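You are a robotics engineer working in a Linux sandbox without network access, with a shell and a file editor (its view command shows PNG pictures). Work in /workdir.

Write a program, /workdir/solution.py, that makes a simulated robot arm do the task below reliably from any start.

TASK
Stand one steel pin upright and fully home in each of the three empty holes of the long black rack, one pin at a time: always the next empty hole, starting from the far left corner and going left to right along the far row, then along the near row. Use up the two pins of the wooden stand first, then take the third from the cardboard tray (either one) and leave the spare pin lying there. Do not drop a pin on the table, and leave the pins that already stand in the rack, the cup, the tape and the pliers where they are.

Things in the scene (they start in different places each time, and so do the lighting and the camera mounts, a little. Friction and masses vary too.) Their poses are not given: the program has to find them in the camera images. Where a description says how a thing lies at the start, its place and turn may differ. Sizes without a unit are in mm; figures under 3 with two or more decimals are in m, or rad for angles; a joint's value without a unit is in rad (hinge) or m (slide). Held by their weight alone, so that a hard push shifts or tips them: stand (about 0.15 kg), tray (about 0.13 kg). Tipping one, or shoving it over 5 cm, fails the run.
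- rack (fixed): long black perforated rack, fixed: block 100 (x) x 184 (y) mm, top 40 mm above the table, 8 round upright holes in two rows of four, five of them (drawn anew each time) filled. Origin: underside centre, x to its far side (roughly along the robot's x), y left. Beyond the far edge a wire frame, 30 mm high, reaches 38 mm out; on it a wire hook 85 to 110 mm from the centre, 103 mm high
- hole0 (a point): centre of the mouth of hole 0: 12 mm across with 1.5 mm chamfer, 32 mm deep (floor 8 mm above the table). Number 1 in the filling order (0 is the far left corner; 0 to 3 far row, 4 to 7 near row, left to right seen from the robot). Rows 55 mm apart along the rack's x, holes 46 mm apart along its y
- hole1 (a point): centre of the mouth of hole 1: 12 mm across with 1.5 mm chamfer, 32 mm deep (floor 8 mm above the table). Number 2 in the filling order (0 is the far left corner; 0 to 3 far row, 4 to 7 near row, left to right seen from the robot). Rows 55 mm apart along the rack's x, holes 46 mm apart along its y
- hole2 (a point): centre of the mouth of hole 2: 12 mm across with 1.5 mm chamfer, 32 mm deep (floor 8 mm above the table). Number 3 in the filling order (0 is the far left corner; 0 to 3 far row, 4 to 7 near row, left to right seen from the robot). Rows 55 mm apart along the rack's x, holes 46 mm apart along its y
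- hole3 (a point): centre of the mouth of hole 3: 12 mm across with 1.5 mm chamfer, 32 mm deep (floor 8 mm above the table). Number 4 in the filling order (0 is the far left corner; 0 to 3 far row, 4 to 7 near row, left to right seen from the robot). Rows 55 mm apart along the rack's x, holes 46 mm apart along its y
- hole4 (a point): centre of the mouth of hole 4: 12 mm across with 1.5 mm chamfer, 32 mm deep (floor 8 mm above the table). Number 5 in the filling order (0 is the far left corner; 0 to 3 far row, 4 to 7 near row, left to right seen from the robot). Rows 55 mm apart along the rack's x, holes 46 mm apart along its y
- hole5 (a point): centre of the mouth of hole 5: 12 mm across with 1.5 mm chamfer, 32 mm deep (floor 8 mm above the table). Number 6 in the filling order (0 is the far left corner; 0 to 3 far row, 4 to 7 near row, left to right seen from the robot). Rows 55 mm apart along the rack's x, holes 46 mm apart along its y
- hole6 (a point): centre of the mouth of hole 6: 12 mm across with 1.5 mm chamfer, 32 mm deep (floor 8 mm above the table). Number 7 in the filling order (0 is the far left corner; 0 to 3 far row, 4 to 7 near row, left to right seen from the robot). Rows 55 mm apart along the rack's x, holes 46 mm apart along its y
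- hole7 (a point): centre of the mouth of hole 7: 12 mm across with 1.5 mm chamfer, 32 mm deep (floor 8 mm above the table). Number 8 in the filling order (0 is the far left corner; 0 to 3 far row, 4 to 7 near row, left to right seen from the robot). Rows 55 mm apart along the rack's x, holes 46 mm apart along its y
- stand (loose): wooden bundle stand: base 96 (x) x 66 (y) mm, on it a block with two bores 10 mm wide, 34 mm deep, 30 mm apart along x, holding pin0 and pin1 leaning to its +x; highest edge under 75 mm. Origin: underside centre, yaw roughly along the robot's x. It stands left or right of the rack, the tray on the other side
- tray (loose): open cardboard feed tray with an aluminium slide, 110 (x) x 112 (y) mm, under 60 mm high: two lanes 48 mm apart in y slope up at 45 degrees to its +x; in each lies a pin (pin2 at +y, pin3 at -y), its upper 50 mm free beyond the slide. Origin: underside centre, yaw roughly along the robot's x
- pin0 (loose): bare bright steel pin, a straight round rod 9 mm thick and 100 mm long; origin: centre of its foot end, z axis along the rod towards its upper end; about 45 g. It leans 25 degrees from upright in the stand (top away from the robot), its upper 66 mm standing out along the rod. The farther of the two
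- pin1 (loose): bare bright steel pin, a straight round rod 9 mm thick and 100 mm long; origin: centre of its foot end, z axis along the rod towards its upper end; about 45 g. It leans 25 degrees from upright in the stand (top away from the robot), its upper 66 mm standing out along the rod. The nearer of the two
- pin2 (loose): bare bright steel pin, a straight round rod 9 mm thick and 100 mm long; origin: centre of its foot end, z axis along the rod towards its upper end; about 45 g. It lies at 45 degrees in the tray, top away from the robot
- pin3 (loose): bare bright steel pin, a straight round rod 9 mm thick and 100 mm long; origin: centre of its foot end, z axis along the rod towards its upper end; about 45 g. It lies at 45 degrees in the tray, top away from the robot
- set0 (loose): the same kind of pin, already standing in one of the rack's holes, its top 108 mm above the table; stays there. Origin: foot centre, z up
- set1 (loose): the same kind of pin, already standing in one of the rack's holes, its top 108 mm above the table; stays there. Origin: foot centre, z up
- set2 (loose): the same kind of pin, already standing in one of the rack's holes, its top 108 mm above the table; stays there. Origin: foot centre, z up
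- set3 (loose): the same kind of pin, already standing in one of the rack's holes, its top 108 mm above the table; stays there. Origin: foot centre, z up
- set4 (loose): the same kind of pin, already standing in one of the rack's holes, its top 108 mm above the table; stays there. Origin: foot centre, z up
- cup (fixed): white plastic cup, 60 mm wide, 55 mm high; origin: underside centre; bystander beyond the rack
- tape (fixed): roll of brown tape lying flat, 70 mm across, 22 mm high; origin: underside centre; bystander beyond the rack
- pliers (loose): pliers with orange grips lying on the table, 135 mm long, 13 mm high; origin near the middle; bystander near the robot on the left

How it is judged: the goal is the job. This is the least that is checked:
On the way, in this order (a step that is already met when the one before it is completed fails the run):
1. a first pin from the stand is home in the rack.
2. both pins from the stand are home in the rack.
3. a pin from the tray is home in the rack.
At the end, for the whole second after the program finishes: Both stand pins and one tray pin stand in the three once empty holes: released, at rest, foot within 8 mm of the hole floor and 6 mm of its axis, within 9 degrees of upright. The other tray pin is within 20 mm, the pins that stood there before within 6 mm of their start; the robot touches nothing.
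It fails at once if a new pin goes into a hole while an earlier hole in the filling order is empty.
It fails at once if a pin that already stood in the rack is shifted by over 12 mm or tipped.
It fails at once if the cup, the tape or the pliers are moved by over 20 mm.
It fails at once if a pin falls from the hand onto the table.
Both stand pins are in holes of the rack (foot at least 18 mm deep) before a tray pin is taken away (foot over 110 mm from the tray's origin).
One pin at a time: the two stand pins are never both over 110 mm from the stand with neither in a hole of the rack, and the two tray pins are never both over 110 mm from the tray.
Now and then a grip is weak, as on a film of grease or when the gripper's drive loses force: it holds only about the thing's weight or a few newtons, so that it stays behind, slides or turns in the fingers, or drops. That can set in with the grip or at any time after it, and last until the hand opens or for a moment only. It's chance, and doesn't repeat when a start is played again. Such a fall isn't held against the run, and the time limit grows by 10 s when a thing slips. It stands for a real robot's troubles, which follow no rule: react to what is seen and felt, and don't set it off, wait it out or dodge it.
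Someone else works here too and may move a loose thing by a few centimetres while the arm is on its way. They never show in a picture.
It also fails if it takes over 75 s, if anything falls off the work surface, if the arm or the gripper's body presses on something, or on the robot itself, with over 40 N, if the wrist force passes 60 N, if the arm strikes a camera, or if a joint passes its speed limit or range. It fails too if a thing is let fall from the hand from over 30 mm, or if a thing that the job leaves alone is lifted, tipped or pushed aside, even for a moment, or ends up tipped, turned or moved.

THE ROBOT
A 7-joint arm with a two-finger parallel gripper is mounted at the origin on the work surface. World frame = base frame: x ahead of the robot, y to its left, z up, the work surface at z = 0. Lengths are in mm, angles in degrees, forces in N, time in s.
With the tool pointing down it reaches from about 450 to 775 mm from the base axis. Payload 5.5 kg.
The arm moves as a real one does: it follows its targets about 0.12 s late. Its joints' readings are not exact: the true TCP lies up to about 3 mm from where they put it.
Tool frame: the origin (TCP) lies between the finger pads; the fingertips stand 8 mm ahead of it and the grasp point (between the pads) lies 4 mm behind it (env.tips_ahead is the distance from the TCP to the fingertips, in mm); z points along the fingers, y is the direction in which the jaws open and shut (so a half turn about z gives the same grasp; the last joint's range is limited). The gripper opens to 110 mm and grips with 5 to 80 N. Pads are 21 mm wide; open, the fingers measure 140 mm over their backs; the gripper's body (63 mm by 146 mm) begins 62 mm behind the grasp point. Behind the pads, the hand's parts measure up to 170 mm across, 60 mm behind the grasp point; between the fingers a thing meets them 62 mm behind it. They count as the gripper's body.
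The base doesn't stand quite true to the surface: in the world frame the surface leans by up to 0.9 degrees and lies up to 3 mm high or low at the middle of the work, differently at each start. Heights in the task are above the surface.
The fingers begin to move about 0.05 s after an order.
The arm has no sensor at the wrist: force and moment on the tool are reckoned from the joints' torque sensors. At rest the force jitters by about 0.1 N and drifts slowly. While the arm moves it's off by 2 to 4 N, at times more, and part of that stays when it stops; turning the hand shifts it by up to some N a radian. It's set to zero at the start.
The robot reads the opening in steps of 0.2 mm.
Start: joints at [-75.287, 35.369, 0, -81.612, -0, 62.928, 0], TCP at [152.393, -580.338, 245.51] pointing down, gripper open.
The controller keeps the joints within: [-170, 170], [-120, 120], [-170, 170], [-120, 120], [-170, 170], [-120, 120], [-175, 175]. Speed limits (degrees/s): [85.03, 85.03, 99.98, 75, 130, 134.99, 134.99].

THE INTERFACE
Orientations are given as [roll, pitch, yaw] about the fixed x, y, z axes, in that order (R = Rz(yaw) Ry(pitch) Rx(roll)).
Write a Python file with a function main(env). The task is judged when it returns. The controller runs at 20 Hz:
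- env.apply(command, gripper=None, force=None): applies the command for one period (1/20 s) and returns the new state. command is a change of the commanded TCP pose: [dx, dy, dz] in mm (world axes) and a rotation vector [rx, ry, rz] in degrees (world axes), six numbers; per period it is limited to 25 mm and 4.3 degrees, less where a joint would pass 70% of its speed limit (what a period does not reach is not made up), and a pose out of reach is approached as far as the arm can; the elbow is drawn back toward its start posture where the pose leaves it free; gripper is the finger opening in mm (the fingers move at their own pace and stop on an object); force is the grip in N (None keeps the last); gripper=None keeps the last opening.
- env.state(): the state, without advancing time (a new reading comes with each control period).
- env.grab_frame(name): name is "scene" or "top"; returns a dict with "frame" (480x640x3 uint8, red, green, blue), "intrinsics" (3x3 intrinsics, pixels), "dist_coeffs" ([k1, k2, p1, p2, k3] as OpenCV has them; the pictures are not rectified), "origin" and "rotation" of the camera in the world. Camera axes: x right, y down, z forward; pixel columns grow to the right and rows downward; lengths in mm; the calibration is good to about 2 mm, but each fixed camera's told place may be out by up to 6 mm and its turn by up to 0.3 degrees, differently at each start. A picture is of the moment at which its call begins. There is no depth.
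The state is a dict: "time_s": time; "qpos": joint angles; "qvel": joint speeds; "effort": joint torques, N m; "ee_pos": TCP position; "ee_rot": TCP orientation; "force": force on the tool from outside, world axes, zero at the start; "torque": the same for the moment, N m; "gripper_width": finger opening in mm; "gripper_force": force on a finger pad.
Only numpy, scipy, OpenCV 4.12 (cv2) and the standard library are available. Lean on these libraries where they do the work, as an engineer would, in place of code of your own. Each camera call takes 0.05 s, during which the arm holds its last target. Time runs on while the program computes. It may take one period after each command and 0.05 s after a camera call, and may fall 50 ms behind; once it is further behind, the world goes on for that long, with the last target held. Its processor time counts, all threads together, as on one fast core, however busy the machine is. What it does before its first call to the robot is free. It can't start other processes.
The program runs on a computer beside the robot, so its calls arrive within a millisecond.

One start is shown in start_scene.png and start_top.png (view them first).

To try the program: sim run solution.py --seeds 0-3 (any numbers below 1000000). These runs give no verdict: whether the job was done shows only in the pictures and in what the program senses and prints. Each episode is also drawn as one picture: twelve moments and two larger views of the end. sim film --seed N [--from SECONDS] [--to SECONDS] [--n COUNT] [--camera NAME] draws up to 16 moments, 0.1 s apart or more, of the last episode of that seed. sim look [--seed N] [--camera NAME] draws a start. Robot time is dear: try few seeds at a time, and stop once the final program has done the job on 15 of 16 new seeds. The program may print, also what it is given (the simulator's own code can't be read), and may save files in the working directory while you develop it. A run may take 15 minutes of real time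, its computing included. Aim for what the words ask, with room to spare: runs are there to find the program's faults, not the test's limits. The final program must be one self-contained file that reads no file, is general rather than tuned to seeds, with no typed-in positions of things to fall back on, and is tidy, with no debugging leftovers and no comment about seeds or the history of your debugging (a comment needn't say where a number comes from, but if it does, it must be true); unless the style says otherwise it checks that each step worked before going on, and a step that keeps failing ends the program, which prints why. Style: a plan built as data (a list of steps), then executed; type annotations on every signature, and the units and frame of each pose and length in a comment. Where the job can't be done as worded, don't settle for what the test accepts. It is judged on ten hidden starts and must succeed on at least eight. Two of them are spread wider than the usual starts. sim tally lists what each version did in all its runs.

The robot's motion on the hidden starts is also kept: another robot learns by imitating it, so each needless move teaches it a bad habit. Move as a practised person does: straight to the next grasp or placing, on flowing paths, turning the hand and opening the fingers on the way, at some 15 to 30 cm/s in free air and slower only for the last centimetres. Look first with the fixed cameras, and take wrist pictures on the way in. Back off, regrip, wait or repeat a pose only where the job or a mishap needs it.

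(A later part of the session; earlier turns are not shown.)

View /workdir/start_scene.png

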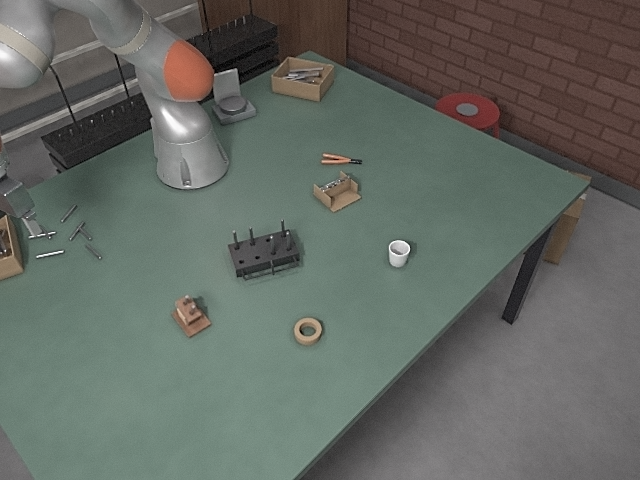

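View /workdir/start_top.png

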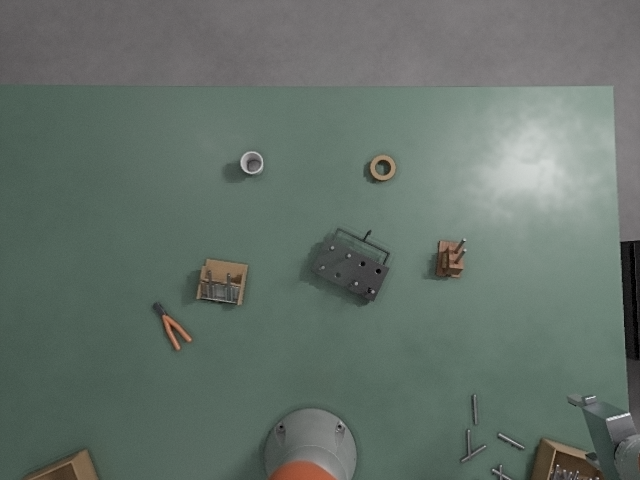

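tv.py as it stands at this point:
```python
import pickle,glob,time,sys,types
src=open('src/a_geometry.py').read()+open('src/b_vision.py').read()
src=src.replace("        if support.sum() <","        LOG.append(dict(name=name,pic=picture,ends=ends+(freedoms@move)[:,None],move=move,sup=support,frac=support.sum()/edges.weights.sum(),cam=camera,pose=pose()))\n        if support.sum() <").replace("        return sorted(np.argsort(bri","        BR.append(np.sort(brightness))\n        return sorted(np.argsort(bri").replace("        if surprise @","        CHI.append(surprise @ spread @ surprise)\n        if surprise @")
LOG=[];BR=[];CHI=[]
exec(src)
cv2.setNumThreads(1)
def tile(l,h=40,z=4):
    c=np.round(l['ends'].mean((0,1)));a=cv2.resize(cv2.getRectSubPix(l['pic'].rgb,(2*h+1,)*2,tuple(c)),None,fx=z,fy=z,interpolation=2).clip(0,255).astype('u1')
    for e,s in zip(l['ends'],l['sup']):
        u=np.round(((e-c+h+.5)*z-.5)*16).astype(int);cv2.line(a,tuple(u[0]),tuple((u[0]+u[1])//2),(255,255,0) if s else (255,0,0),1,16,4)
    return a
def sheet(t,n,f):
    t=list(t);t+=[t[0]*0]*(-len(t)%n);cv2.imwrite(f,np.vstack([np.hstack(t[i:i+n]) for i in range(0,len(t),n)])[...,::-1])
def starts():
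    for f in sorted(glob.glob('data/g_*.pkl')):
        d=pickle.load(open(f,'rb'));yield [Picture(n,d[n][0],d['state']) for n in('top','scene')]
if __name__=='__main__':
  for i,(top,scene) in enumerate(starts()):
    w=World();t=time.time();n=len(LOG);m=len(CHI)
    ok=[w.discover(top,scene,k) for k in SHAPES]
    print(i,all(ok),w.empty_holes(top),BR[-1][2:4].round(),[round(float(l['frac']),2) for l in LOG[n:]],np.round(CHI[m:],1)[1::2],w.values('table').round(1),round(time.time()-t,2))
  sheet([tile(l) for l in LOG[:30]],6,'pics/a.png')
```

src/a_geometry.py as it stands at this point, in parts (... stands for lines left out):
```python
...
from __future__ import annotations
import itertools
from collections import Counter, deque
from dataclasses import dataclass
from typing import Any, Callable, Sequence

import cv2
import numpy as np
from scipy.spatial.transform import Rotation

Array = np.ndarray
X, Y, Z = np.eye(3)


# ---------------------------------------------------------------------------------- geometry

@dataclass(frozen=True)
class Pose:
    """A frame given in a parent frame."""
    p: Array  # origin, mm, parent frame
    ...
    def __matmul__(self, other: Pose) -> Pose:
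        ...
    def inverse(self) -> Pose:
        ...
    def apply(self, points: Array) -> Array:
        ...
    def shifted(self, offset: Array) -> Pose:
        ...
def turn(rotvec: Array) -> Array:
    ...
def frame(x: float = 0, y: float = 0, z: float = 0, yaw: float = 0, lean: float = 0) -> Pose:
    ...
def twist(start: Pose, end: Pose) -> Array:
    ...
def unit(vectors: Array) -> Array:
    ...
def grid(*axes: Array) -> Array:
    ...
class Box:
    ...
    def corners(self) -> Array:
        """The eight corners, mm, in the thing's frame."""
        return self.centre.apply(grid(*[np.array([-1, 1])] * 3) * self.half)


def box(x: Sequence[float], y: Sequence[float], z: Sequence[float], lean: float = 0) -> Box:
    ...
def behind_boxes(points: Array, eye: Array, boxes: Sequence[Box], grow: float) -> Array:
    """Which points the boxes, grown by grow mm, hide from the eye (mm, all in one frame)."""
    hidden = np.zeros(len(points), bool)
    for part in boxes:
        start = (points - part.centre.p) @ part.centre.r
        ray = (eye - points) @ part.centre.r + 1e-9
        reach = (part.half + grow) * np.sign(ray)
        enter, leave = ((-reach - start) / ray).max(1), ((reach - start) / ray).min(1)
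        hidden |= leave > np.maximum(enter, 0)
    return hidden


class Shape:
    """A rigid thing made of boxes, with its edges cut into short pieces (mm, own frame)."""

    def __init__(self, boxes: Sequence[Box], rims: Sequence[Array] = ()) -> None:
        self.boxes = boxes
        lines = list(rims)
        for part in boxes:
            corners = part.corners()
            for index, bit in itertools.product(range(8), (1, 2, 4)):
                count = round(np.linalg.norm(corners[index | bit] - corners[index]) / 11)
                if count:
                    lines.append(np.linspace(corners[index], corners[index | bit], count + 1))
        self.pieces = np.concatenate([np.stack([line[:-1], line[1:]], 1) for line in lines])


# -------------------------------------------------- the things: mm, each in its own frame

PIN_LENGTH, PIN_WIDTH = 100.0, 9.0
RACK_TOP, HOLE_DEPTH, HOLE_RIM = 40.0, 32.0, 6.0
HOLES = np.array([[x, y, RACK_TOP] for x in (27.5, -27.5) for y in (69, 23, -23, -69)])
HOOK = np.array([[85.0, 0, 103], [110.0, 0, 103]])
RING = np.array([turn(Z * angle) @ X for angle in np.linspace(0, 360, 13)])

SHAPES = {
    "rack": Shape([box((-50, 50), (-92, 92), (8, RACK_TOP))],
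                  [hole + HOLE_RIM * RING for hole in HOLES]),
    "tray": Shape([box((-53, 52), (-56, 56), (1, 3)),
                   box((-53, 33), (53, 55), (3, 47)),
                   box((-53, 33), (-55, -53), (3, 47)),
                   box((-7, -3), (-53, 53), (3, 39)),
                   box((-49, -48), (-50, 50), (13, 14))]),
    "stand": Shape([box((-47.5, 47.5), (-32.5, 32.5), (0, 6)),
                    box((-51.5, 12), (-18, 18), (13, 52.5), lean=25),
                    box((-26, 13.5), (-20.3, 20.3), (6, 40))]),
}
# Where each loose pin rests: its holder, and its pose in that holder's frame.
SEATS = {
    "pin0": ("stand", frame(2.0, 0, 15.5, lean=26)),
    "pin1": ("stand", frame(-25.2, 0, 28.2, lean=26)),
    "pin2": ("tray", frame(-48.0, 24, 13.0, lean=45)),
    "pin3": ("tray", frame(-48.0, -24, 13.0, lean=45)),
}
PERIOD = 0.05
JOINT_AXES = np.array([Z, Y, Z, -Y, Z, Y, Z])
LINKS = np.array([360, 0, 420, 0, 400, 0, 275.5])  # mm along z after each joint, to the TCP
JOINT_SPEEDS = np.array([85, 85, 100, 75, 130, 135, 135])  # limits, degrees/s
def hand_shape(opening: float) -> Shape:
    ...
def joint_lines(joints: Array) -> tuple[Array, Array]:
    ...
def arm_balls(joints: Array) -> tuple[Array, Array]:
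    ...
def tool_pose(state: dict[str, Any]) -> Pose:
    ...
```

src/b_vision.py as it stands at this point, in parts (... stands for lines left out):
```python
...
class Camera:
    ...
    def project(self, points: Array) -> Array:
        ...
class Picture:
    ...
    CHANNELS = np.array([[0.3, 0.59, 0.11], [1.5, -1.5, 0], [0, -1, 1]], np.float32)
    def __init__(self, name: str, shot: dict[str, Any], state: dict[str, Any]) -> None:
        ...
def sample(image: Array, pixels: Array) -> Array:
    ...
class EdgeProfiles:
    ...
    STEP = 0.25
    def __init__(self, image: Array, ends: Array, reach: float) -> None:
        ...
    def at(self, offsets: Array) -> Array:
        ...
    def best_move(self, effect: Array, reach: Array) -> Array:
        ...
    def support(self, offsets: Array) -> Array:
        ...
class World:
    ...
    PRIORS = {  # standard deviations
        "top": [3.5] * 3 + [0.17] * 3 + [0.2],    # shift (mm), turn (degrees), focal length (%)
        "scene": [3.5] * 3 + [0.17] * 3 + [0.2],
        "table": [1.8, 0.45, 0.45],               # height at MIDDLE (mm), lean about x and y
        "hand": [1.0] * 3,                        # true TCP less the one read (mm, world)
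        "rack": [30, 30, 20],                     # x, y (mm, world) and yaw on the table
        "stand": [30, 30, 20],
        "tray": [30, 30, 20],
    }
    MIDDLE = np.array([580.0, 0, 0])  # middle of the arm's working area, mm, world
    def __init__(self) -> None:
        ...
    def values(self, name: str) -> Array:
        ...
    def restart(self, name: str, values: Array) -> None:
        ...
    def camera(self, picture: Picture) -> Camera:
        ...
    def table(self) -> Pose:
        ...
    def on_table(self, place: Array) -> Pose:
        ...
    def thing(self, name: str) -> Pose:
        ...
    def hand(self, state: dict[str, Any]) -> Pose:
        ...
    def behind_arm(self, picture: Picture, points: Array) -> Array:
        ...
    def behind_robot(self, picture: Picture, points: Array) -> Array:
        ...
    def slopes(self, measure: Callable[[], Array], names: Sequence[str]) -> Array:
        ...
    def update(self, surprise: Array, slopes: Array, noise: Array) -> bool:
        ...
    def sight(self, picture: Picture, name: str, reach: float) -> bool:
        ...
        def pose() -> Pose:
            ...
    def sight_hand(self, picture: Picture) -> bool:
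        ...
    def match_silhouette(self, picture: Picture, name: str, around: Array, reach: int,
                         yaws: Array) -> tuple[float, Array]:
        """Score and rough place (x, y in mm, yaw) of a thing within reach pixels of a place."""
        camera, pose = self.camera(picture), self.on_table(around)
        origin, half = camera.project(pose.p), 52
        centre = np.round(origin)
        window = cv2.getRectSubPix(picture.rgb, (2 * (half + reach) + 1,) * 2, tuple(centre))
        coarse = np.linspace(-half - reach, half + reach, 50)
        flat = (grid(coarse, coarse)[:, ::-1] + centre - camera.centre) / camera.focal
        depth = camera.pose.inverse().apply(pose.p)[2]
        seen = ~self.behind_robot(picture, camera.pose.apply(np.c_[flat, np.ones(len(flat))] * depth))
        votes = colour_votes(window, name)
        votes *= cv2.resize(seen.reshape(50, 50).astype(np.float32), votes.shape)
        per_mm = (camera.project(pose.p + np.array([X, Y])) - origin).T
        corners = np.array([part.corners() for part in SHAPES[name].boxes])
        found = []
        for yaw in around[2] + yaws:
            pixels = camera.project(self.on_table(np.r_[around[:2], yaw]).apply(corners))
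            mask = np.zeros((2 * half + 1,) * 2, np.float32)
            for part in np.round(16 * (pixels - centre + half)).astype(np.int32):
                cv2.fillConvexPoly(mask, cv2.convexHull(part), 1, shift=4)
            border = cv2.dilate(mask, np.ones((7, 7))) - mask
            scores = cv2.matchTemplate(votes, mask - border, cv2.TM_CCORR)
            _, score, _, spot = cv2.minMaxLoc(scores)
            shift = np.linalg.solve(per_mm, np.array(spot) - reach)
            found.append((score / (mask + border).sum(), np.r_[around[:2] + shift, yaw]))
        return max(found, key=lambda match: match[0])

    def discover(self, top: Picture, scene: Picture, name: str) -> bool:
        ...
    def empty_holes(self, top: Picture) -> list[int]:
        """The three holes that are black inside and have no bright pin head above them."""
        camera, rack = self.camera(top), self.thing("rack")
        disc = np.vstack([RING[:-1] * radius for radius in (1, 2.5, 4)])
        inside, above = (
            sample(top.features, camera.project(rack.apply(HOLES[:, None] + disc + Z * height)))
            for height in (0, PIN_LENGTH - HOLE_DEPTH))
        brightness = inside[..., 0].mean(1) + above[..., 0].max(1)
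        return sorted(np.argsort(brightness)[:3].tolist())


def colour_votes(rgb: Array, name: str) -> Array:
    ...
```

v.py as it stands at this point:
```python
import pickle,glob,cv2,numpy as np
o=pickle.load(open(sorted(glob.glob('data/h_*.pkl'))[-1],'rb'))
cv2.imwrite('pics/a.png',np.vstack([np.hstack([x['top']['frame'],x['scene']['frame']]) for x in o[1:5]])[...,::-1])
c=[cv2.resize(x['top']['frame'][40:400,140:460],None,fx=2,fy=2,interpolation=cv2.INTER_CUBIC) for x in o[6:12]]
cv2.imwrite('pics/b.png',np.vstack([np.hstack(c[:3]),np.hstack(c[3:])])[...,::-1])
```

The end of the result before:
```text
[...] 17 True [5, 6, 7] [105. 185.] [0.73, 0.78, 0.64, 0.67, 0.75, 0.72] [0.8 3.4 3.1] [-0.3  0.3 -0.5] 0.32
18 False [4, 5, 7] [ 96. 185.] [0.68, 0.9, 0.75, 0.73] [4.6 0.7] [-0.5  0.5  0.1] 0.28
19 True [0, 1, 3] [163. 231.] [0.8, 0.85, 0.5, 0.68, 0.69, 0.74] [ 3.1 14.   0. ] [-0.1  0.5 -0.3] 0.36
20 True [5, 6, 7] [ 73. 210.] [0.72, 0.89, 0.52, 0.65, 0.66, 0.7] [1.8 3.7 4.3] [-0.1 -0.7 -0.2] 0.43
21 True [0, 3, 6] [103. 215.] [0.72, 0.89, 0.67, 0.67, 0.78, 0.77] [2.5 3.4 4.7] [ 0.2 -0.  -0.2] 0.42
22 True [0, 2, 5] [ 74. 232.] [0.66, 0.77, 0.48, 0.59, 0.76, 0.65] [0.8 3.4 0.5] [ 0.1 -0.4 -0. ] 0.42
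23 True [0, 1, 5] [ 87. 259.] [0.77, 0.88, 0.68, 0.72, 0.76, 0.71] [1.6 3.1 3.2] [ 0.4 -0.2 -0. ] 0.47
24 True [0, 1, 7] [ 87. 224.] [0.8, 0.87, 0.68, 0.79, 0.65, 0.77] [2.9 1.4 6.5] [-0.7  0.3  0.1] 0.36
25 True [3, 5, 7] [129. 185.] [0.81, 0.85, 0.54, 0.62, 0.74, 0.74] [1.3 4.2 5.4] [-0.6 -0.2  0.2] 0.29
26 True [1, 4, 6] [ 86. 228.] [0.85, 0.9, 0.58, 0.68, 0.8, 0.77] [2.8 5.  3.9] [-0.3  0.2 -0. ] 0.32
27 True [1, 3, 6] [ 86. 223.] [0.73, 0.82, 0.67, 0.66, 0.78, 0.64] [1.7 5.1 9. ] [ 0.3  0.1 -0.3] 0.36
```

```bash
cd /workdir; export OMP_NUM_THREADS=1; cat > t2.py <<'E'
exec(open('tv.py').read().split("if __name__")[0])
P=list(starts())
base=[box((-52.5,52),(-56,56),(1,3)),box((-53,33),(53,55),(3,47)),box((-53,33),(-55,-53),(3,47))]
for nm,ex in dict(a=[box((-7,-3),(-53,53),(3,39)),box((-49,-48),(-50,50),(13,14))],b=[box((-4,0),(-53,53),(3,47)),box((-53,-52),(-50,50),(16,17))],
  c=[box((-9,-3),(-53,53),(3,43)),box((-40,-37),(-53,53),(-24,25.7),45),box((-53,-49),(-53,53),(3,17))],d=[box((-9,-3),(-53,53),(3,44)),box((-53,-49),(-53,53),(3,17))]).items():
    SHAPES['tray']=Shape(base+ex);c=[];fr=[]
    for top,scene in P:
        w=World();ok=[w.discover(top,scene,k) for k in ('rack','tray')]
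        if all(ok): c.append(CHI[-1]);fr.append([LOG[-2]['frac'],LOG[-1]['frac'],*LOG[-1]['move']])
    print(nm,len(c),np.mean(c),max(c),np.mean(fr,0).round(2),np.std(fr,0).round(2))
ms=World.match_silhouette
def m(*a):
    r=ms(*a);S.append(round(r[0],2));return r
World.match_silhouette=m
for top,scene in P:
    w=World();o=[]
    for k in SHAPES: S=[];w.discover(top,scene,k);o.append(np.array(S))
    cam,rack=w.camera(top),w.thing('rack');f=lambda r,h:sample(top.features,cam.project(rack.apply(HOLES[:,None]+np.vstack([RING[:-1]*x for x in r])+Z*h)))[...,0]
    a=f((1,2.5,3.5),0).mean(1);b=f((1,2.5),68).mean(1);i=np.argsort(a+b);print(a[i].astype(int),b[i].astype(int),*o)
E
python3 t2.py
```

```text
a 27 3.673091715269041 9.21292692506163 [ 0.6   0.67 -0.55 -0.15  0.29] [0.07 0.08 0.5  0.37 0.43]
b 27 3.5763563636233644 11.914351421452515 [ 0.65  0.73 -0.54 -0.17  0.21] [0.07 0.07 0.49 0.4  0.34]
c 27 3.8425145993805536 16.241004974416278 [ 0.59  0.66 -0.49 -0.15  0.39] [0.07 0.07 0.48 0.33 0.37]
d 27 5.126689602778868 14.83344213448351 [ 0.62  0.7  -0.56 -0.16  0.49] [0.07 0.07 0.53 0.35 0.52]
[ 0  3 19 32 35 35 45 40] [ 54  67  57 137 142 143 152 165] [ 0.76 -0.1   0.78] [0.57 0.36 0.16 0.04 0.57] [0.82 0.53 0.44 0.18 0.82]
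[ 3  1 21 59 22 35 35 91] [ 50  53  52  82 130 134 143 152] [0.81 0.81] [0.5  0.36 0.15 0.03 0.5 ] [0.81 0.56 0.41 0.41 0.81]
[  1  15  15  64  41  79  82 111] [ 21  66  68 155 186 158 165 160] [ 0.83 -0.19  0.86] [0.64 0.37 0.15 0.06 0.64] [0.55 0.83 0.46 0.39 0.84]
[  0   0  13  57  81  88 101 148] [  1  12  82 155 143 155 149 152] [ 0.8  -0.1   0.81] [0.56 0.35 0.06 0.14 0.59] [0.83 0.56 0.4  0.21 0.83]
[ 1 15 16 21 29 27 38 65] [ 61  67  69 137 157 169 160 158] [0.77 0.77] [0.44 0.31 0.1  0.45] [0.82 0.52 0.42 0.15 0.84]
[  4  10  19  67  57  70  76 120] [ 39  75  69 156 168 162 162 160] [ 0.88 -0.19  0.88] [0.7  0.37 0.21 0.06 0.71] [0.53 0.83 0.45 0.24 0.83]
[17 17 14 47 38 52 59 43] [ 58  59  70 152 163 156 151 173] [ 0.81 -0.11  0.82] [0.56 0.34 0.17 0.04 0.59] [0.82 0.62 0.42 0.22 0.83]
[ 22  24  25  76  66  91 123 124] [ 50  56  64 171 185 162 166 169] [ 0.8  -0.09  0.84] [0.46 0.36 0.05 0.03 0.47] [0.79 0.52 0.45 0.29 0.8 ]
[  0   3   0  58  83  81 115 151] [  6  48  53 156 145 152 162 149] [ 0.8  -0.08  0.82] [0.51 0.33 0.12 0.06 0.52] [0.82 0.62 0.46 0.36 0.82]
[ 2  3  6 54 70 62 69 96] [ 48  63  64 164 155 164 166 166] [0.82 0.87] [0.62 0.37 0.23 0.07 0.63] [0.57 0.82 0.47 0.27 0.82]
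[ 16  11  25  68  74  74 100 128] [ 22  47  61 147 155 157 145 146] [ 0.83 -0.11  0.83] [0.52 0.33 0.08 0.08 0.54] [0.79 0.5  0.46 0.34 0.81]
[  0   5   1  74  66  70 110 121] [ 19  57  67 165 173 174 180 172] [ 0.77 -0.1   0.78] [0.57 0.34 0.15 0.58] [0.82 0.62 0.39 0.21 0.84]
[13 12  9 46 61 71 79 80] [ 61  65  91 157 149 155 168 177] [0.82 0.81] [0.62 0.3  0.14 0.02 0.63] [0.81 0.6  0.41 0.2  0.82]
[ 20  22  25  57  63  74 108 134] [ 31  60  67 178 176 166 173 188] [ 0.76 -0.19  0.76] [0.45 0.29 0.05 0.47] [0.53 0.78 0.42 0.06 0.78]
[  4   6   9  48  53  82 103 113] [ 69  71  73 162 175 158 152 168] [ 0.84 -0.11  0.84] [ 0.5   0.34  0.17 -0.08  0.5 ] [0.85 0.57 0.44 0.18 0.85]
[ 19  25  27  55  65  63  66 106] [ 27  30  54 173 163 175 189 180] [0.78 0.   0.8 ] [0.49 0.31 0.06 0.49] [0.8  0.55 0.44 0.32 0.81]
[  1   0   1  63  46 117 121 153] [ 24  65  64 145 167 143 142 157] [ 0.81 -0.13  0.86] [0.56 0.38 0.13 0.04 0.56] [0.84 0.59 0.44 0.36 0.84]
[  1   2  11  17  24  76 113 127] [  3  19  52 150 153 137 130 126] [0.79 0.79] [0.54 0.38 0.08 0.04 0.54] [0.83 0.64 0.44 0.35 0.83]
[20 19 25 33 46 37 45 62] [ 55  57  65 143 131 148 145 131] [0.75 0.75] [0.29 0.32 0.06 0.34] [0.83 0.51 0.45 0.26 0.83]
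[ 11  17  24  71  84 102 104 131] [ 14  25  85 145 143 133 136 142] [0.71 0.72] [0.51 0.38 0.03 0.51] [0.82 0.6  0.41 0.31 0.83]
[ 2  1 -1 48 32 46 34 63] [ 44  54  68 147 163 155 171 158] [ 0.75 -0.05  0.76] [0.42 0.32 0.13 0.05 0.43] [0.84 0.58 0.44 0.2  0.84]
[ 19  20  16  38  47  67 124 154] [ 37  41  69 158 163 156 151 171] [ 0.83 -0.09  0.84] [0.54 0.35 0.04 0.05 0.54] [0.82 0.6  0.43 0.31 0.83]
[-1  0  0 42 61 56 68 83] [ 36  65  68 169 159 173 166 177] [ 0.83 -0.17  0.83] [0.39 0.41 0.19 0.05 0.43] [0.79 0.54 0.46 0.24 0.81]
[ -1   0   0  76  93 117 131 147] [ -1   5  32 166 173 155 153 164] [ 0.79 -0.16  0.84] [0.61 0.34 0.14 0.06 0.62] [0.51 0.83 0.45 0.36 0.84]
[  0   2   5  59 115 108 136 156] [ 18  44  70 139 156 164 161 161] [ 0.82 -0.27  0.82] [0.63 0.3  0.18 0.05 0.66] [0.61 0.74 0.42 0.41 0.75]
[ 18  21  19  50  46  43 104  93] [ 20  21  58 129 136 144 132 162] [0.74 0.74] [0.53 0.34 0.11 0.55] [0.8  0.56 0.42 0.33 0.8 ]
[  4  12  11  35  46  68  80 137] [ 16  42  56 179 171 162 155 143] [0.77 0.8 ] [0.47 0.36 0.06 0.05 0.47] [0.83 0.56 0.43 0.34 0.85]
[ 1 -2  9 25 29 62 81 99] [ 60  70  72 181 178 171 160 168] [ 0.79 -0.15  0.79] [0.68 0.35 0.13 0.05 0.68] [0.56 0.82 0.44 0.4  0.83]
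```

```bash
cd /workdir; export OMP_NUM_THREADS=1; cat > ed.py <<'E'
def ed(f,*pairs):
    s=open(f).read()
    for a,b in zip(pairs[::2],pairs[1::2]):
        assert s.count(a)==1,(s.count(a),a)
        s=s.replace(a,b)
    open(f,'w').write(s)
E
python3 - <<'E'
from ed import ed
ed('src/a_geometry.py',"box((-53, 52)","box((-52.5, 52)","box((-7, -3), (-53, 53), (3, 39))","box((-4, 0), (-53, 53), (3, 47))","box((-49, -48), (-50, 50), (13, 14))","box((-53, -52), (-50, 50), (16, 17))",
"# Where each loose","SLIDE = box((-40, -37), (-50, 50), (-24, 26), lean=45)  # the tray's bare metal\n# Where each loose")
ed('src/b_vision.py','''        corners = np.array([part.corners() for part in SHAPES[name].boxes])
        found = []
        for yaw in around[2] + yaws:
            pixels = camera.project(self.on_table(np.r_[around[:2], yaw]).apply(corners))
            mask = np.zeros((2 * half + 1,) * 2, np.float32)
            for part in np.round(16 * (pixels - centre + half)).astype(np.int32):
                cv2.fillConvexPoly(mask, cv2.convexHull(part), 1, shift=4)
            border = cv2.dilate(mask, np.ones((7, 7))) - mask
            scores = cv2.matchTemplate(votes, mask - border, cv2.TM_CCORR)
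            _, score, _, spot = cv2.minMaxLoc(scores)
''','''
        def paint(image: Array, boxes: Sequence[Box], at: Pose, value: float) -> Array:
            for part in boxes:
                pixels = 16 * (camera.project(at.apply(part.corners())) - centre + half)
                cv2.fillConvexPoly(image, cv2.convexHull(pixels.astype(np.int32)), value, shift=4)
            return image

        found = []
        for yaw in around[2] + yaws:
            turned = pose @ frame(yaw=yaw - around[2])
            inside = paint(np.zeros((2 * half + 1,) * 2, np.float32), SHAPES[name].boxes, turned, 1)
            template = 2 * inside - cv2.dilate(inside, np.ones((7, 7)))
            paint(template, [SLIDE] if name == "tray" else [], turned, 0)
            _, score, _, spot = cv2.minMaxLoc(cv2.matchTemplate(votes, template, cv2.TM_CCORR))
''',"(mask + border).sum()","abs(template).sum()","(1, 2.5, 4)","(1, 2.5)","inside[..., 0].mean(1) + above[..., 0].max(1)","(inside + above)[..., 0].mean(1)")
ed('src/a_geometry.py',"grid(*[np.array([-1, 1])] * 3) * self.half","CUBE * self.half","X, Y, Z = np.eye(3)\n","X, Y, Z = np.eye(3)\nCUBE = np.array(list(itertools.product((-1, 1), repeat=3)))\n")
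E
cat > t2.py <<'E'
exec(open('tv.py').read().split("if __name__")[0])
P=list(starts())
ms=World.match_silhouette
def m(*a):
    r=ms(*a);S.append(round(r[0],2));return r
World.match_silhouette=m
o=[];mv=[];Ws=[]
for top,scene in P:
    w=World();Ws.append(w)
    for k in SHAPES: S=[];assert w.discover(top,scene,k);o.append((sorted(S[:-1])[::-1]+[0])[:2]);mv.append(LOG[-1]['move'])
o=np.reshape(o,(-1,3,2));print(o[...,0].min(0),o[...,1].max(0));mv=np.reshape(mv,(-1,3,3));print(mv.mean(0),mv.std(0))
rows=[]
for k,(h,seat) in SEATS.items():
    A,B=np.meshgrid(np.arange(-15,15,.125),np.arange(115,20,-.125));r=[]
    for sel in range(3):
        acc=[]
        for w,pp in zip(Ws,P):
            pic=pp[sel==0];c=w.camera(pic);T=w.thing(h)@seat;v=unit(T.inverse().apply(c.pose.p))
            if sel==2: acc.append(sample(pic.rgb,c.project(T.apply(np.dstack([A*0,A,B])))))
            elif abs(v[1])>(.45 if sel==0 else .22): acc.append(sample(pic.rgb,c.project(T.apply(np.dstack([A,A*0,B])))))
        a=np.clip(np.mean(acc,0)*2-80,0,255).astype('u1');a[::6,[84,120,156]]=255;a[120,::4]=0;r.append(a)
    rows+=r
cv2.imwrite('pics/a.png',np.vstack([np.hstack(rows[:6]),np.hstack(rows[6:])])[...,::-1])
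E
python3 t2.py
cat > src/c_motion.py <<'E'
# ------------------------------------------------------------------------------------- motion

Path = Callable[[float], Pose]  # share 0..1 of the way -> TCP pose (mm, world)


def line(start: Pose, goal: Callable[[], Pose]) -> Path:
    """A straight path to a goal that may still be refined on the way."""
    def path(share: float) -> Pose:
        move = twist(start, goal()) * share
        return Pose(start.p + move[:3], turn(move[3:]) @ start.r)
    return path


def arch(start: Pose, goal: Callable[[], Pose], height: float) -> Path:
    """A curve that leaves upwards and arrives downwards, drawn towards a height (mm, world)."""
    def path(share: float) -> Pose:
        end, rest = goal(), 1 - share
        move, across = twist(start, end), share ** 2 * (3 - 2 * share)
        point = start.p + move[:3] * across
        point[2] = rest ** 3 * start.p[2] + 3 * rest * share * height + share ** 3 * end.p[2]
        return Pose(point, turn(move[3:] * across) @ start.r)
    return path


class Arm:
    """Follows paths through a smoothing window, so that each one flows into the next."""
    WINDOW = np.hanning(9)[1:-1] / 4
    TURN_SPEED = 55.0  # degrees/s
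    JOINT_SHARE = 0.5  # of the joints' speed limits

    def __init__(self, env: Any, world: World) -> None:
        self.env, self.world = env, world
        self.state = env.state()
        self.opening: float | None = None  # mm
        self.command = tool_pose(self.state)  # as the controller has it (mm, world)
        self.queue = deque([self.command] * len(self.WINDOW), len(self.WINDOW))

    def aim(self) -> Pose:
        """The true TCP pose (mm, world) at which the arm would come to rest."""
        return self.queue[-1].shifted(self.world.values("hand"))

    def tick(self, pose: Pose) -> None:
        """Head for a true TCP pose (mm, world) for one period."""
        self.queue.append(pose.shifted(-self.world.values("hand")))
        move = self.WINDOW @ [twist(self.command, queued) for queued in self.queue]
        self.command = Pose(self.command.p + move[:3], turn(move[3:]) @ self.command.r)
        self.state = self.env.apply(move, gripper=self.opening, force=GRIP_FORCE)

    def look(self, name: str) -> Picture:
        state = self.env.state()
        return Picture(name, self.env.grab_frame(name), state)

    def duration(self, move: Array, speed: float) -> float:
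        """Time for a small move (mm and degrees, world) at speed mm/s, if the joints allow it."""
        centres, axes = joint_lines(self.state["qpos"])
        jacobian = np.c_[np.radians(np.cross(axes, centres[-1] - centres[:-1])), axes].T
        joints = abs(np.linalg.pinv(jacobian) @ move) / (JOINT_SPEEDS * self.JOINT_SHARE)
        return max(np.linalg.norm(move[:3]) / speed, np.linalg.norm(move[3:]) / self.TURN_SPEED,
                   joints.max(), 1e-6)

    def follow(self, path: Path, speed: float, watch: Callable[[float], None]) -> None:
        """Run along a path at speed mm/s, calling watch with the share done after each period."""
        share = 0.0
        while share < 1:
            pace = self.duration(twist(path(share), path(share + 0.02)), speed) / 0.02
            share = min(1.0, share + PERIOD / pace)
            self.tick(path(share))
            watch(share)


E
cat > src/d_proto.py <<'E'
GRIP_FORCE=25
def main(env):
    cv2.setNumThreads(1)
    w=World();arm=Arm(env,w);top,scene=arm.look('top'),arm.look('scene')
    print([w.discover(top,scene,k) for k in SHAPES]);holes=w.empty_holes(top);print(holes)
    def grip(a): return frame(z=87,lean=180-a)@frame(z=5)
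    def looks(*at):
        at=list(at)
        def f(s):
            if at and s>=at[0][0]:
                p=arm.look(at.pop(0)[1]);w.sight_hand(p);env.note(mean=w.mean.copy(),g=g)
        return f
    def hold(n):
        for _ in range(n): arm.tick(arm.aim())
    for pin,h,off in zip(('pin1','pin0','pin2'),holes,(0,0,0)):
        src=lambda:w.thing(SEATS[pin][0])@SEATS[pin][1]
        best=[]
        for a in range(15,46,5):
            for yaw in range(-120,121,10):
                A=src()@grip(a);B=w.thing('rack')@frame(*HOLES[h],yaw=yaw)@grip(a)
                d=[np.linalg.norm(T.apply(-275.5*Z)-360*Z) for T in(A,B)]
                if min(d)>430 and max(d)<770: best.append((np.linalg.norm(twist(A,B)[3:])+abs(a-20),a,yaw))
        _,a,yaw=min(best);g=grip(a);print(a,yaw)
        dst=lambda z:lambda:w.thing('rack')@frame(*HOLES[h]+z*Z,yaw=yaw)@g
        arm.follow(arch(arm.aim(),lambda:(src()@g).shifted(45*Z),200),250,lambda s,f=looks((.4,'scene'),(.55,'top'),(.7,'scene'),(.8,'top'),(1,'scene')):(f(s),setattr(arm,'opening',36)))
        arm.follow(line(arm.aim(),lambda:src()@g),90,looks((.7,'scene')));hold(7);arm.opening=0;hold(12);looks((0,'scene'))(1)
        arm.follow(line(arm.aim(),lambda:src()@frame(z=45)@g),90,looks())
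        arm.follow(arch(arm.aim(),dst(70),270),250,looks((.25,'scene'),(.5,'scene'),(.7,'top'),(.8,'scene'),(1,'top')))
        arm.follow(line(arm.aim(),dst(6)),100,looks((.2,'scene'),(.5,'top'),(1,'scene')));hold(6);looks((0,'scene'))(1)
        f0=arm.state['force']
        def guard(s):
            if np.linalg.norm(arm.state['force']-f0)>9: raise StopIteration
        try: arm.follow(line(arm.aim(),dst(-42)),20,guard)
        except StopIteration: pass
        arm.queue.extend([tool_pose(arm.state)]*9);z=(w.hand(arm.state).p-dst(0)().p)[2];print('stop',z,arm.state['force']-f0,arm.state['time_s'],w.mean[:20].round(1))
        hold(5);looks((0,'scene'))(1)
        if z>-20: return
        arm.opening=26;hold(6);arm.follow(line(arm.aim(),dst(10)),150,looks())
    hold(10);looks((0,'scene'))(1)
E
cat > src/z_log.py <<'E'

_main=main
def main(env):
    import pickle,time
    L=[]
    class E:
        tips_ahead=env.tips_ahead
        def state(s): return env.state()
        def apply(s,c,gripper=None,force=None):
            st=env.apply(c,gripper=gripper,force=force);L.append(('a',np.array(c),gripper,st));return st
        def grab_frame(s,n):
            st=env.state();f=env.grab_frame(n);L.append(('f',n,f,st));return f
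        def note(s,**k): L.append(('n',k))
    global ENV
    ENV=E()
    try: _main(ENV)
    finally:
        f='data/r_%d.pkl'%(time.time_ns()//10**5%10**10);print(f);pickle.dump(L,open(f,'wb'))
E
cat src/{a_geometry,b_vision,c_motion,d_proto,z_log}.py > dev.py; time sim run dev.py --seeds 0-2
```

View /workdir/pics/a.png

```text
[0.70999998 0.60000002 0.74000001] [0.01       0.58999997 0.63      ]
[[ 0.27821429 -0.20678571  0.22392857]
 [-0.59178571 -0.12071429  0.25392857]
 [ 0.00214286 -0.02571429  0.20107143]] [[1.76225921 2.00230948 0.4164419 ]
 [0.44730186 0.43750044 0.29244461]
 [0.42611498 0.61127752 1.21944466]]
seed 0: ran (34.24 s, 0.24 s of it while the program computed)
  peaks (forces smoothed over 0.04 s; joint_speed as a share of its limit): {'wrist_N': 28.13, 'joint_speed': 0.56}
  printed:
    [True, True, True]
    [1, 4, 7]
    20 30
    stop -35.576661417569284 [-3.45963441 -1.97362642 24.07056557] 10.0417 [-2.1 -1.7  0.8  0.   0.1  0.2  0.   2.9 -0.9 -1.8 -0.2 -0.2 -0.1 -0.1
      0.7  0.3  0.1  0.6  0.6 -0.4]
    20 30
    stop -35.1392303862786 [-2.45241012 -1.15294663 17.51230944] 20.3917 [-1.6 -0.5  1.8 -0.   0.1  0.3 -0.   3.4 -1.  -2.7 -0.1 -0.2 -0.  -0.1
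      0.9  0.3  0.1  0.3  0.5  0.1]
    20 10
    stop -34.74529760396024 [-0.25927443  0.66692287 22.97948861] 31.4917 [-1.5 -0.9  1.1 -0.   0.1  0.2  0.   4.1 -1.1 -4.1 -0.1 -0.1  0.  -0.
      1.9  0.5  0.1  0.1  0.8 -0.8]
    data/r_1884671805.pkl
seed 1: ran (32.27 s, 0.23 s of it while the program computed)
  peaks (forces smoothed over 0.04 s; joint_speed as a share of its limit): {'wrist_N': 22.96, 'joint_speed': 0.62}
  printed:
    [True, True, True]
    [1, 2, 4]
    20 -30
    stop -36.60027445777885 [-0.95767923 -0.32836007 18.23802156] 10.575 [ 1.2 -4.1  3.5 -0.2 -0.2  0.1  0.   0.5 -1.   2.7 -0.1  0.1 -0.1 -0.2
     -0.6 -0.1  0.6 -0.4  0.3 -0.4]
    20 -30
    stop -36.39608118532749 [ 1.25808641e-05 -1.83414179e+00  1.68005458e+01] 20.875 [ 1.1 -3.9  3.7 -0.2 -0.2  0.1  0.   0.6 -0.5  3.8 -0.1  0.1 -0.1 -0.2
     -0.9 -0.2  0.6 -0.3  0.3 -0.7]
    40 40
    stop -4.359175811926363 [0.51023327 2.01435603 9.37436652] 30.675 [ 1.7 -3.3  3.5 -0.3 -0.2  0.1  0.   0.5  0.6  5.  -0.2  0.  -0.  -0.2
     -1.  -0.2  0.6 -0.9  1.2 -0.2]
    data/r_1884656962.pkl
seed 2: ran (33.52 s, 0.33 s of it while the program computed)
  peaks (forces smoothed over 0.04 s; joint_speed as a share of its limit): {'wrist_N': 26.04, 'joint_speed': 0.52}
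  printed:
    [True, True, True]
    [1, 3, 5]
    20 -10
    stop -34.709650576958424 [ 0.20353422 -1.27294419 23.26973005] 10.175 [-3.   0.2 -0.3 -0.   0.1  0.3  0.   3.6 -1.6  1.8 -0.3  0.1 -0.  -0.2
     -0.1  0.3  0.2  0.8  0.  -0.5]
    20 -10
    stop -34.91689298159977 [-0.71729725  0.41829265 13.34385842] 20.025 [-3.2  0.2  0.3 -0.   0.1  0.3 -0.   3.7 -1.5  2.1 -0.2  0.1  0.  -0.2
      0.1  0.4  0.2  0.5  0.9  0. ]
    20 10
    stop -33.63280208618008 [-1.78043869 -0.01605992 15.46580383] 30.775 [-3.2  0.2  0.4 -0.   0.1  0.3 -0.   3.1 -1.9  2.7 -0.2  0.  -0.  -0.2
     -0.1  0.4  0.2  0.5  0.9 -0. ]
    data/r_1884727451.pkl
seed 0 drawn, picture: /workdir/pics/film_32_0.png
seed 1 drawn, picture: /workdir/pics/film_32_1.png
seed 2 drawn, picture: /workdir/pics/film_32_2.png
3 run

real	0m53.092s
user	0m0.030s
sys	0m0.004s
```

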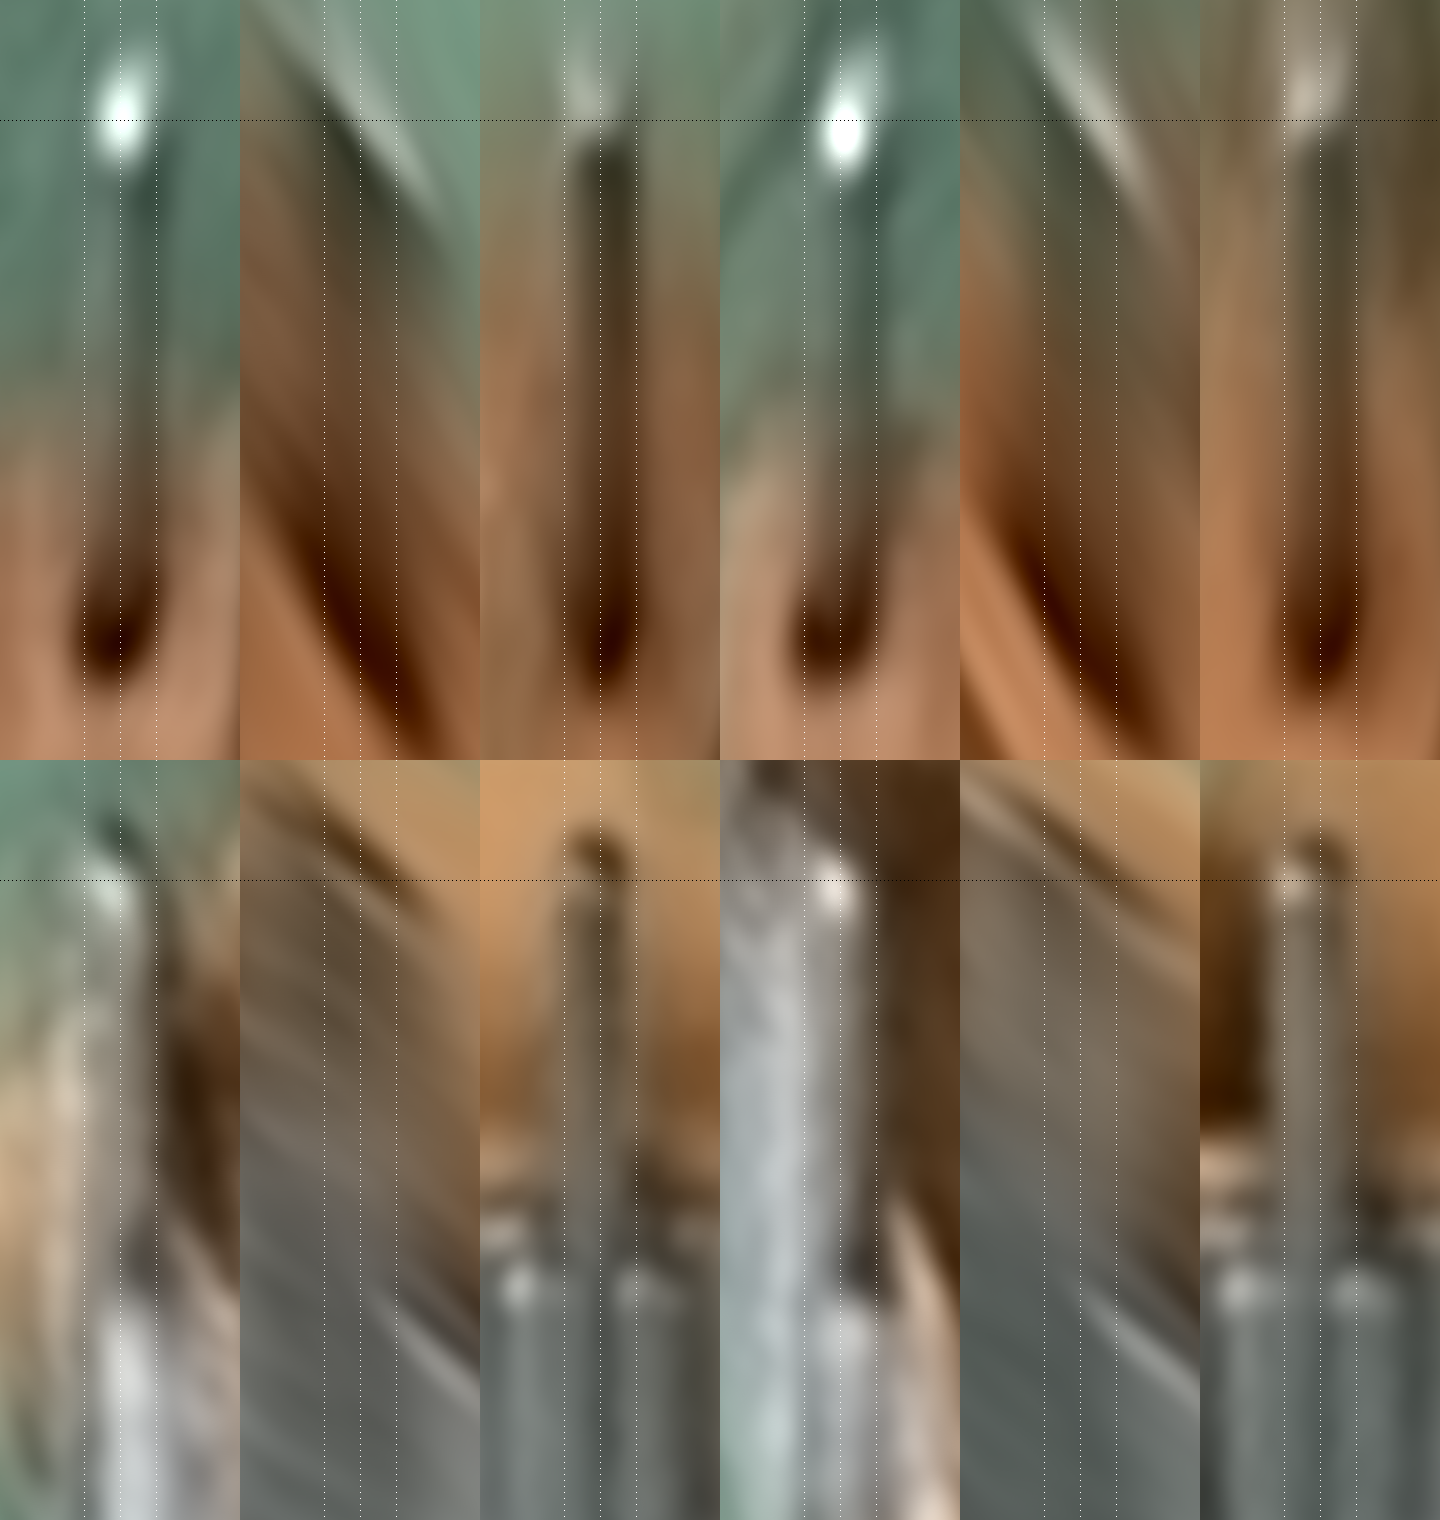

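```bash
cd /workdir; export OMP_NUM_THREADS=1; mkdir -p data/p; mv data/r_* data/p; cat > t3.py <<'E'
exec(open('tv.py').read().split("if __name__")[0])
np.set_printoptions(suppress=True,linewidth=200,precision=2)
T=[]
for f in sorted(glob.glob('data/p/r_*')):
    L=pickle.load(open(f,'rb'));w=World();P=[Picture(*l[1:]) for l in L if l[0]=='f'];N=[l[1] for l in L if l[0]=='n']
    for k in SHAPES:w.discover(*P[:2],k)
    R={'top':[],'scene':[]};j=0
    for p,n in zip(P[2:],N):
        m=len(LOG);ok=w.sight_hand(p)
        if len(LOG)>m:
            c,a=joint_lines(p.state['qpos']);v=np.radians(p.state['qvel'])@np.cross(a,c[-1]-c[:-1]);cam=w.camera(p)
            R[p.name].append([ok,LOG[-1]['frac'],*LOG[-1]['move'],*(cam.project(c[-1]+v*.01)-cam.project(c[-1]))*100])
        if p.name=='scene' and p.state['gripper_width']<12:
            j+=1
            if j<9 or j>16:
              cam=w.camera(p);pin=w.hand(p.state)@n['g'].inverse();c=np.round(cam.project(pin.apply(50*Z)))
              a=cv2.resize(cv2.getRectSubPix(p.rgb*1.3,(41,51),tuple(c)),None,fx=6,fy=6,interpolation=2).clip(0,255).astype('u1')
              for z in(0,50,100): cv2.circle(a,tuple(((cam.project(pin.apply(z*Z))-c+[20.5,25.5])*6).astype(int)),1,(255,0,0),-1)
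              T.append(a)
    T+=[T[0]*0]*(-len(T)%8)
    for k,r in R.items():
        r=np.array(r[1:]);print(k,len(r),r[:,:4].mean(0),r[:,2:4].std(0),'dt',(r[:,2:4]*r[:,4:]).sum()/(r[:,4:]**2).sum())
sheet(T,8,'pics/a.png')
c=L[0][3]['ee_pos'].copy();C=[];M=[]
for i,l in enumerate(L):
    if l[0]=='a':
        c=c+l[1][:3];s=l[3];C.append(c);M.append(s['ee_pos'])
        if 3.2<s['time_s']<5 or 7.7<s['time_s']<10.9: print(round(s['time_s'],2),c-s['ee_pos'],s['ee_pos'][2].round(1),s['force'],s['gripper_width'],round(s['gripper_force'],1))
    elif l[0]=='f':C.append(c);M.append(c*np.nan)
C=np.array(C);M=np.array(M);dC=np.diff(C,axis=0,prepend=C[:1])
A=np.stack([np.roll(dC,k,0) for k in range(8)],-1).reshape(-1,8);b=(C-M).ravel();ok=np.isfinite(b);x=np.linalg.lstsq(A[ok],b[ok])[0];print(x.round(3).tolist(),(A@x-b)[ok].std(),abs(A@x-b)[ok].max())
E
python3 t3.py
```

View /workdir/pics/a.png

```text
Traceback (most recent call last):
  File "/workdir/t3.py", line 5, in <module>
    L=pickle.load(open(f,'rb'));w=World();P=[Picture(*l[1:]) for l in L if l[0]=='f'];N=[l[1] for l in L if l[0]=='n']
ModuleNotFoundError: No module named 'program'
```

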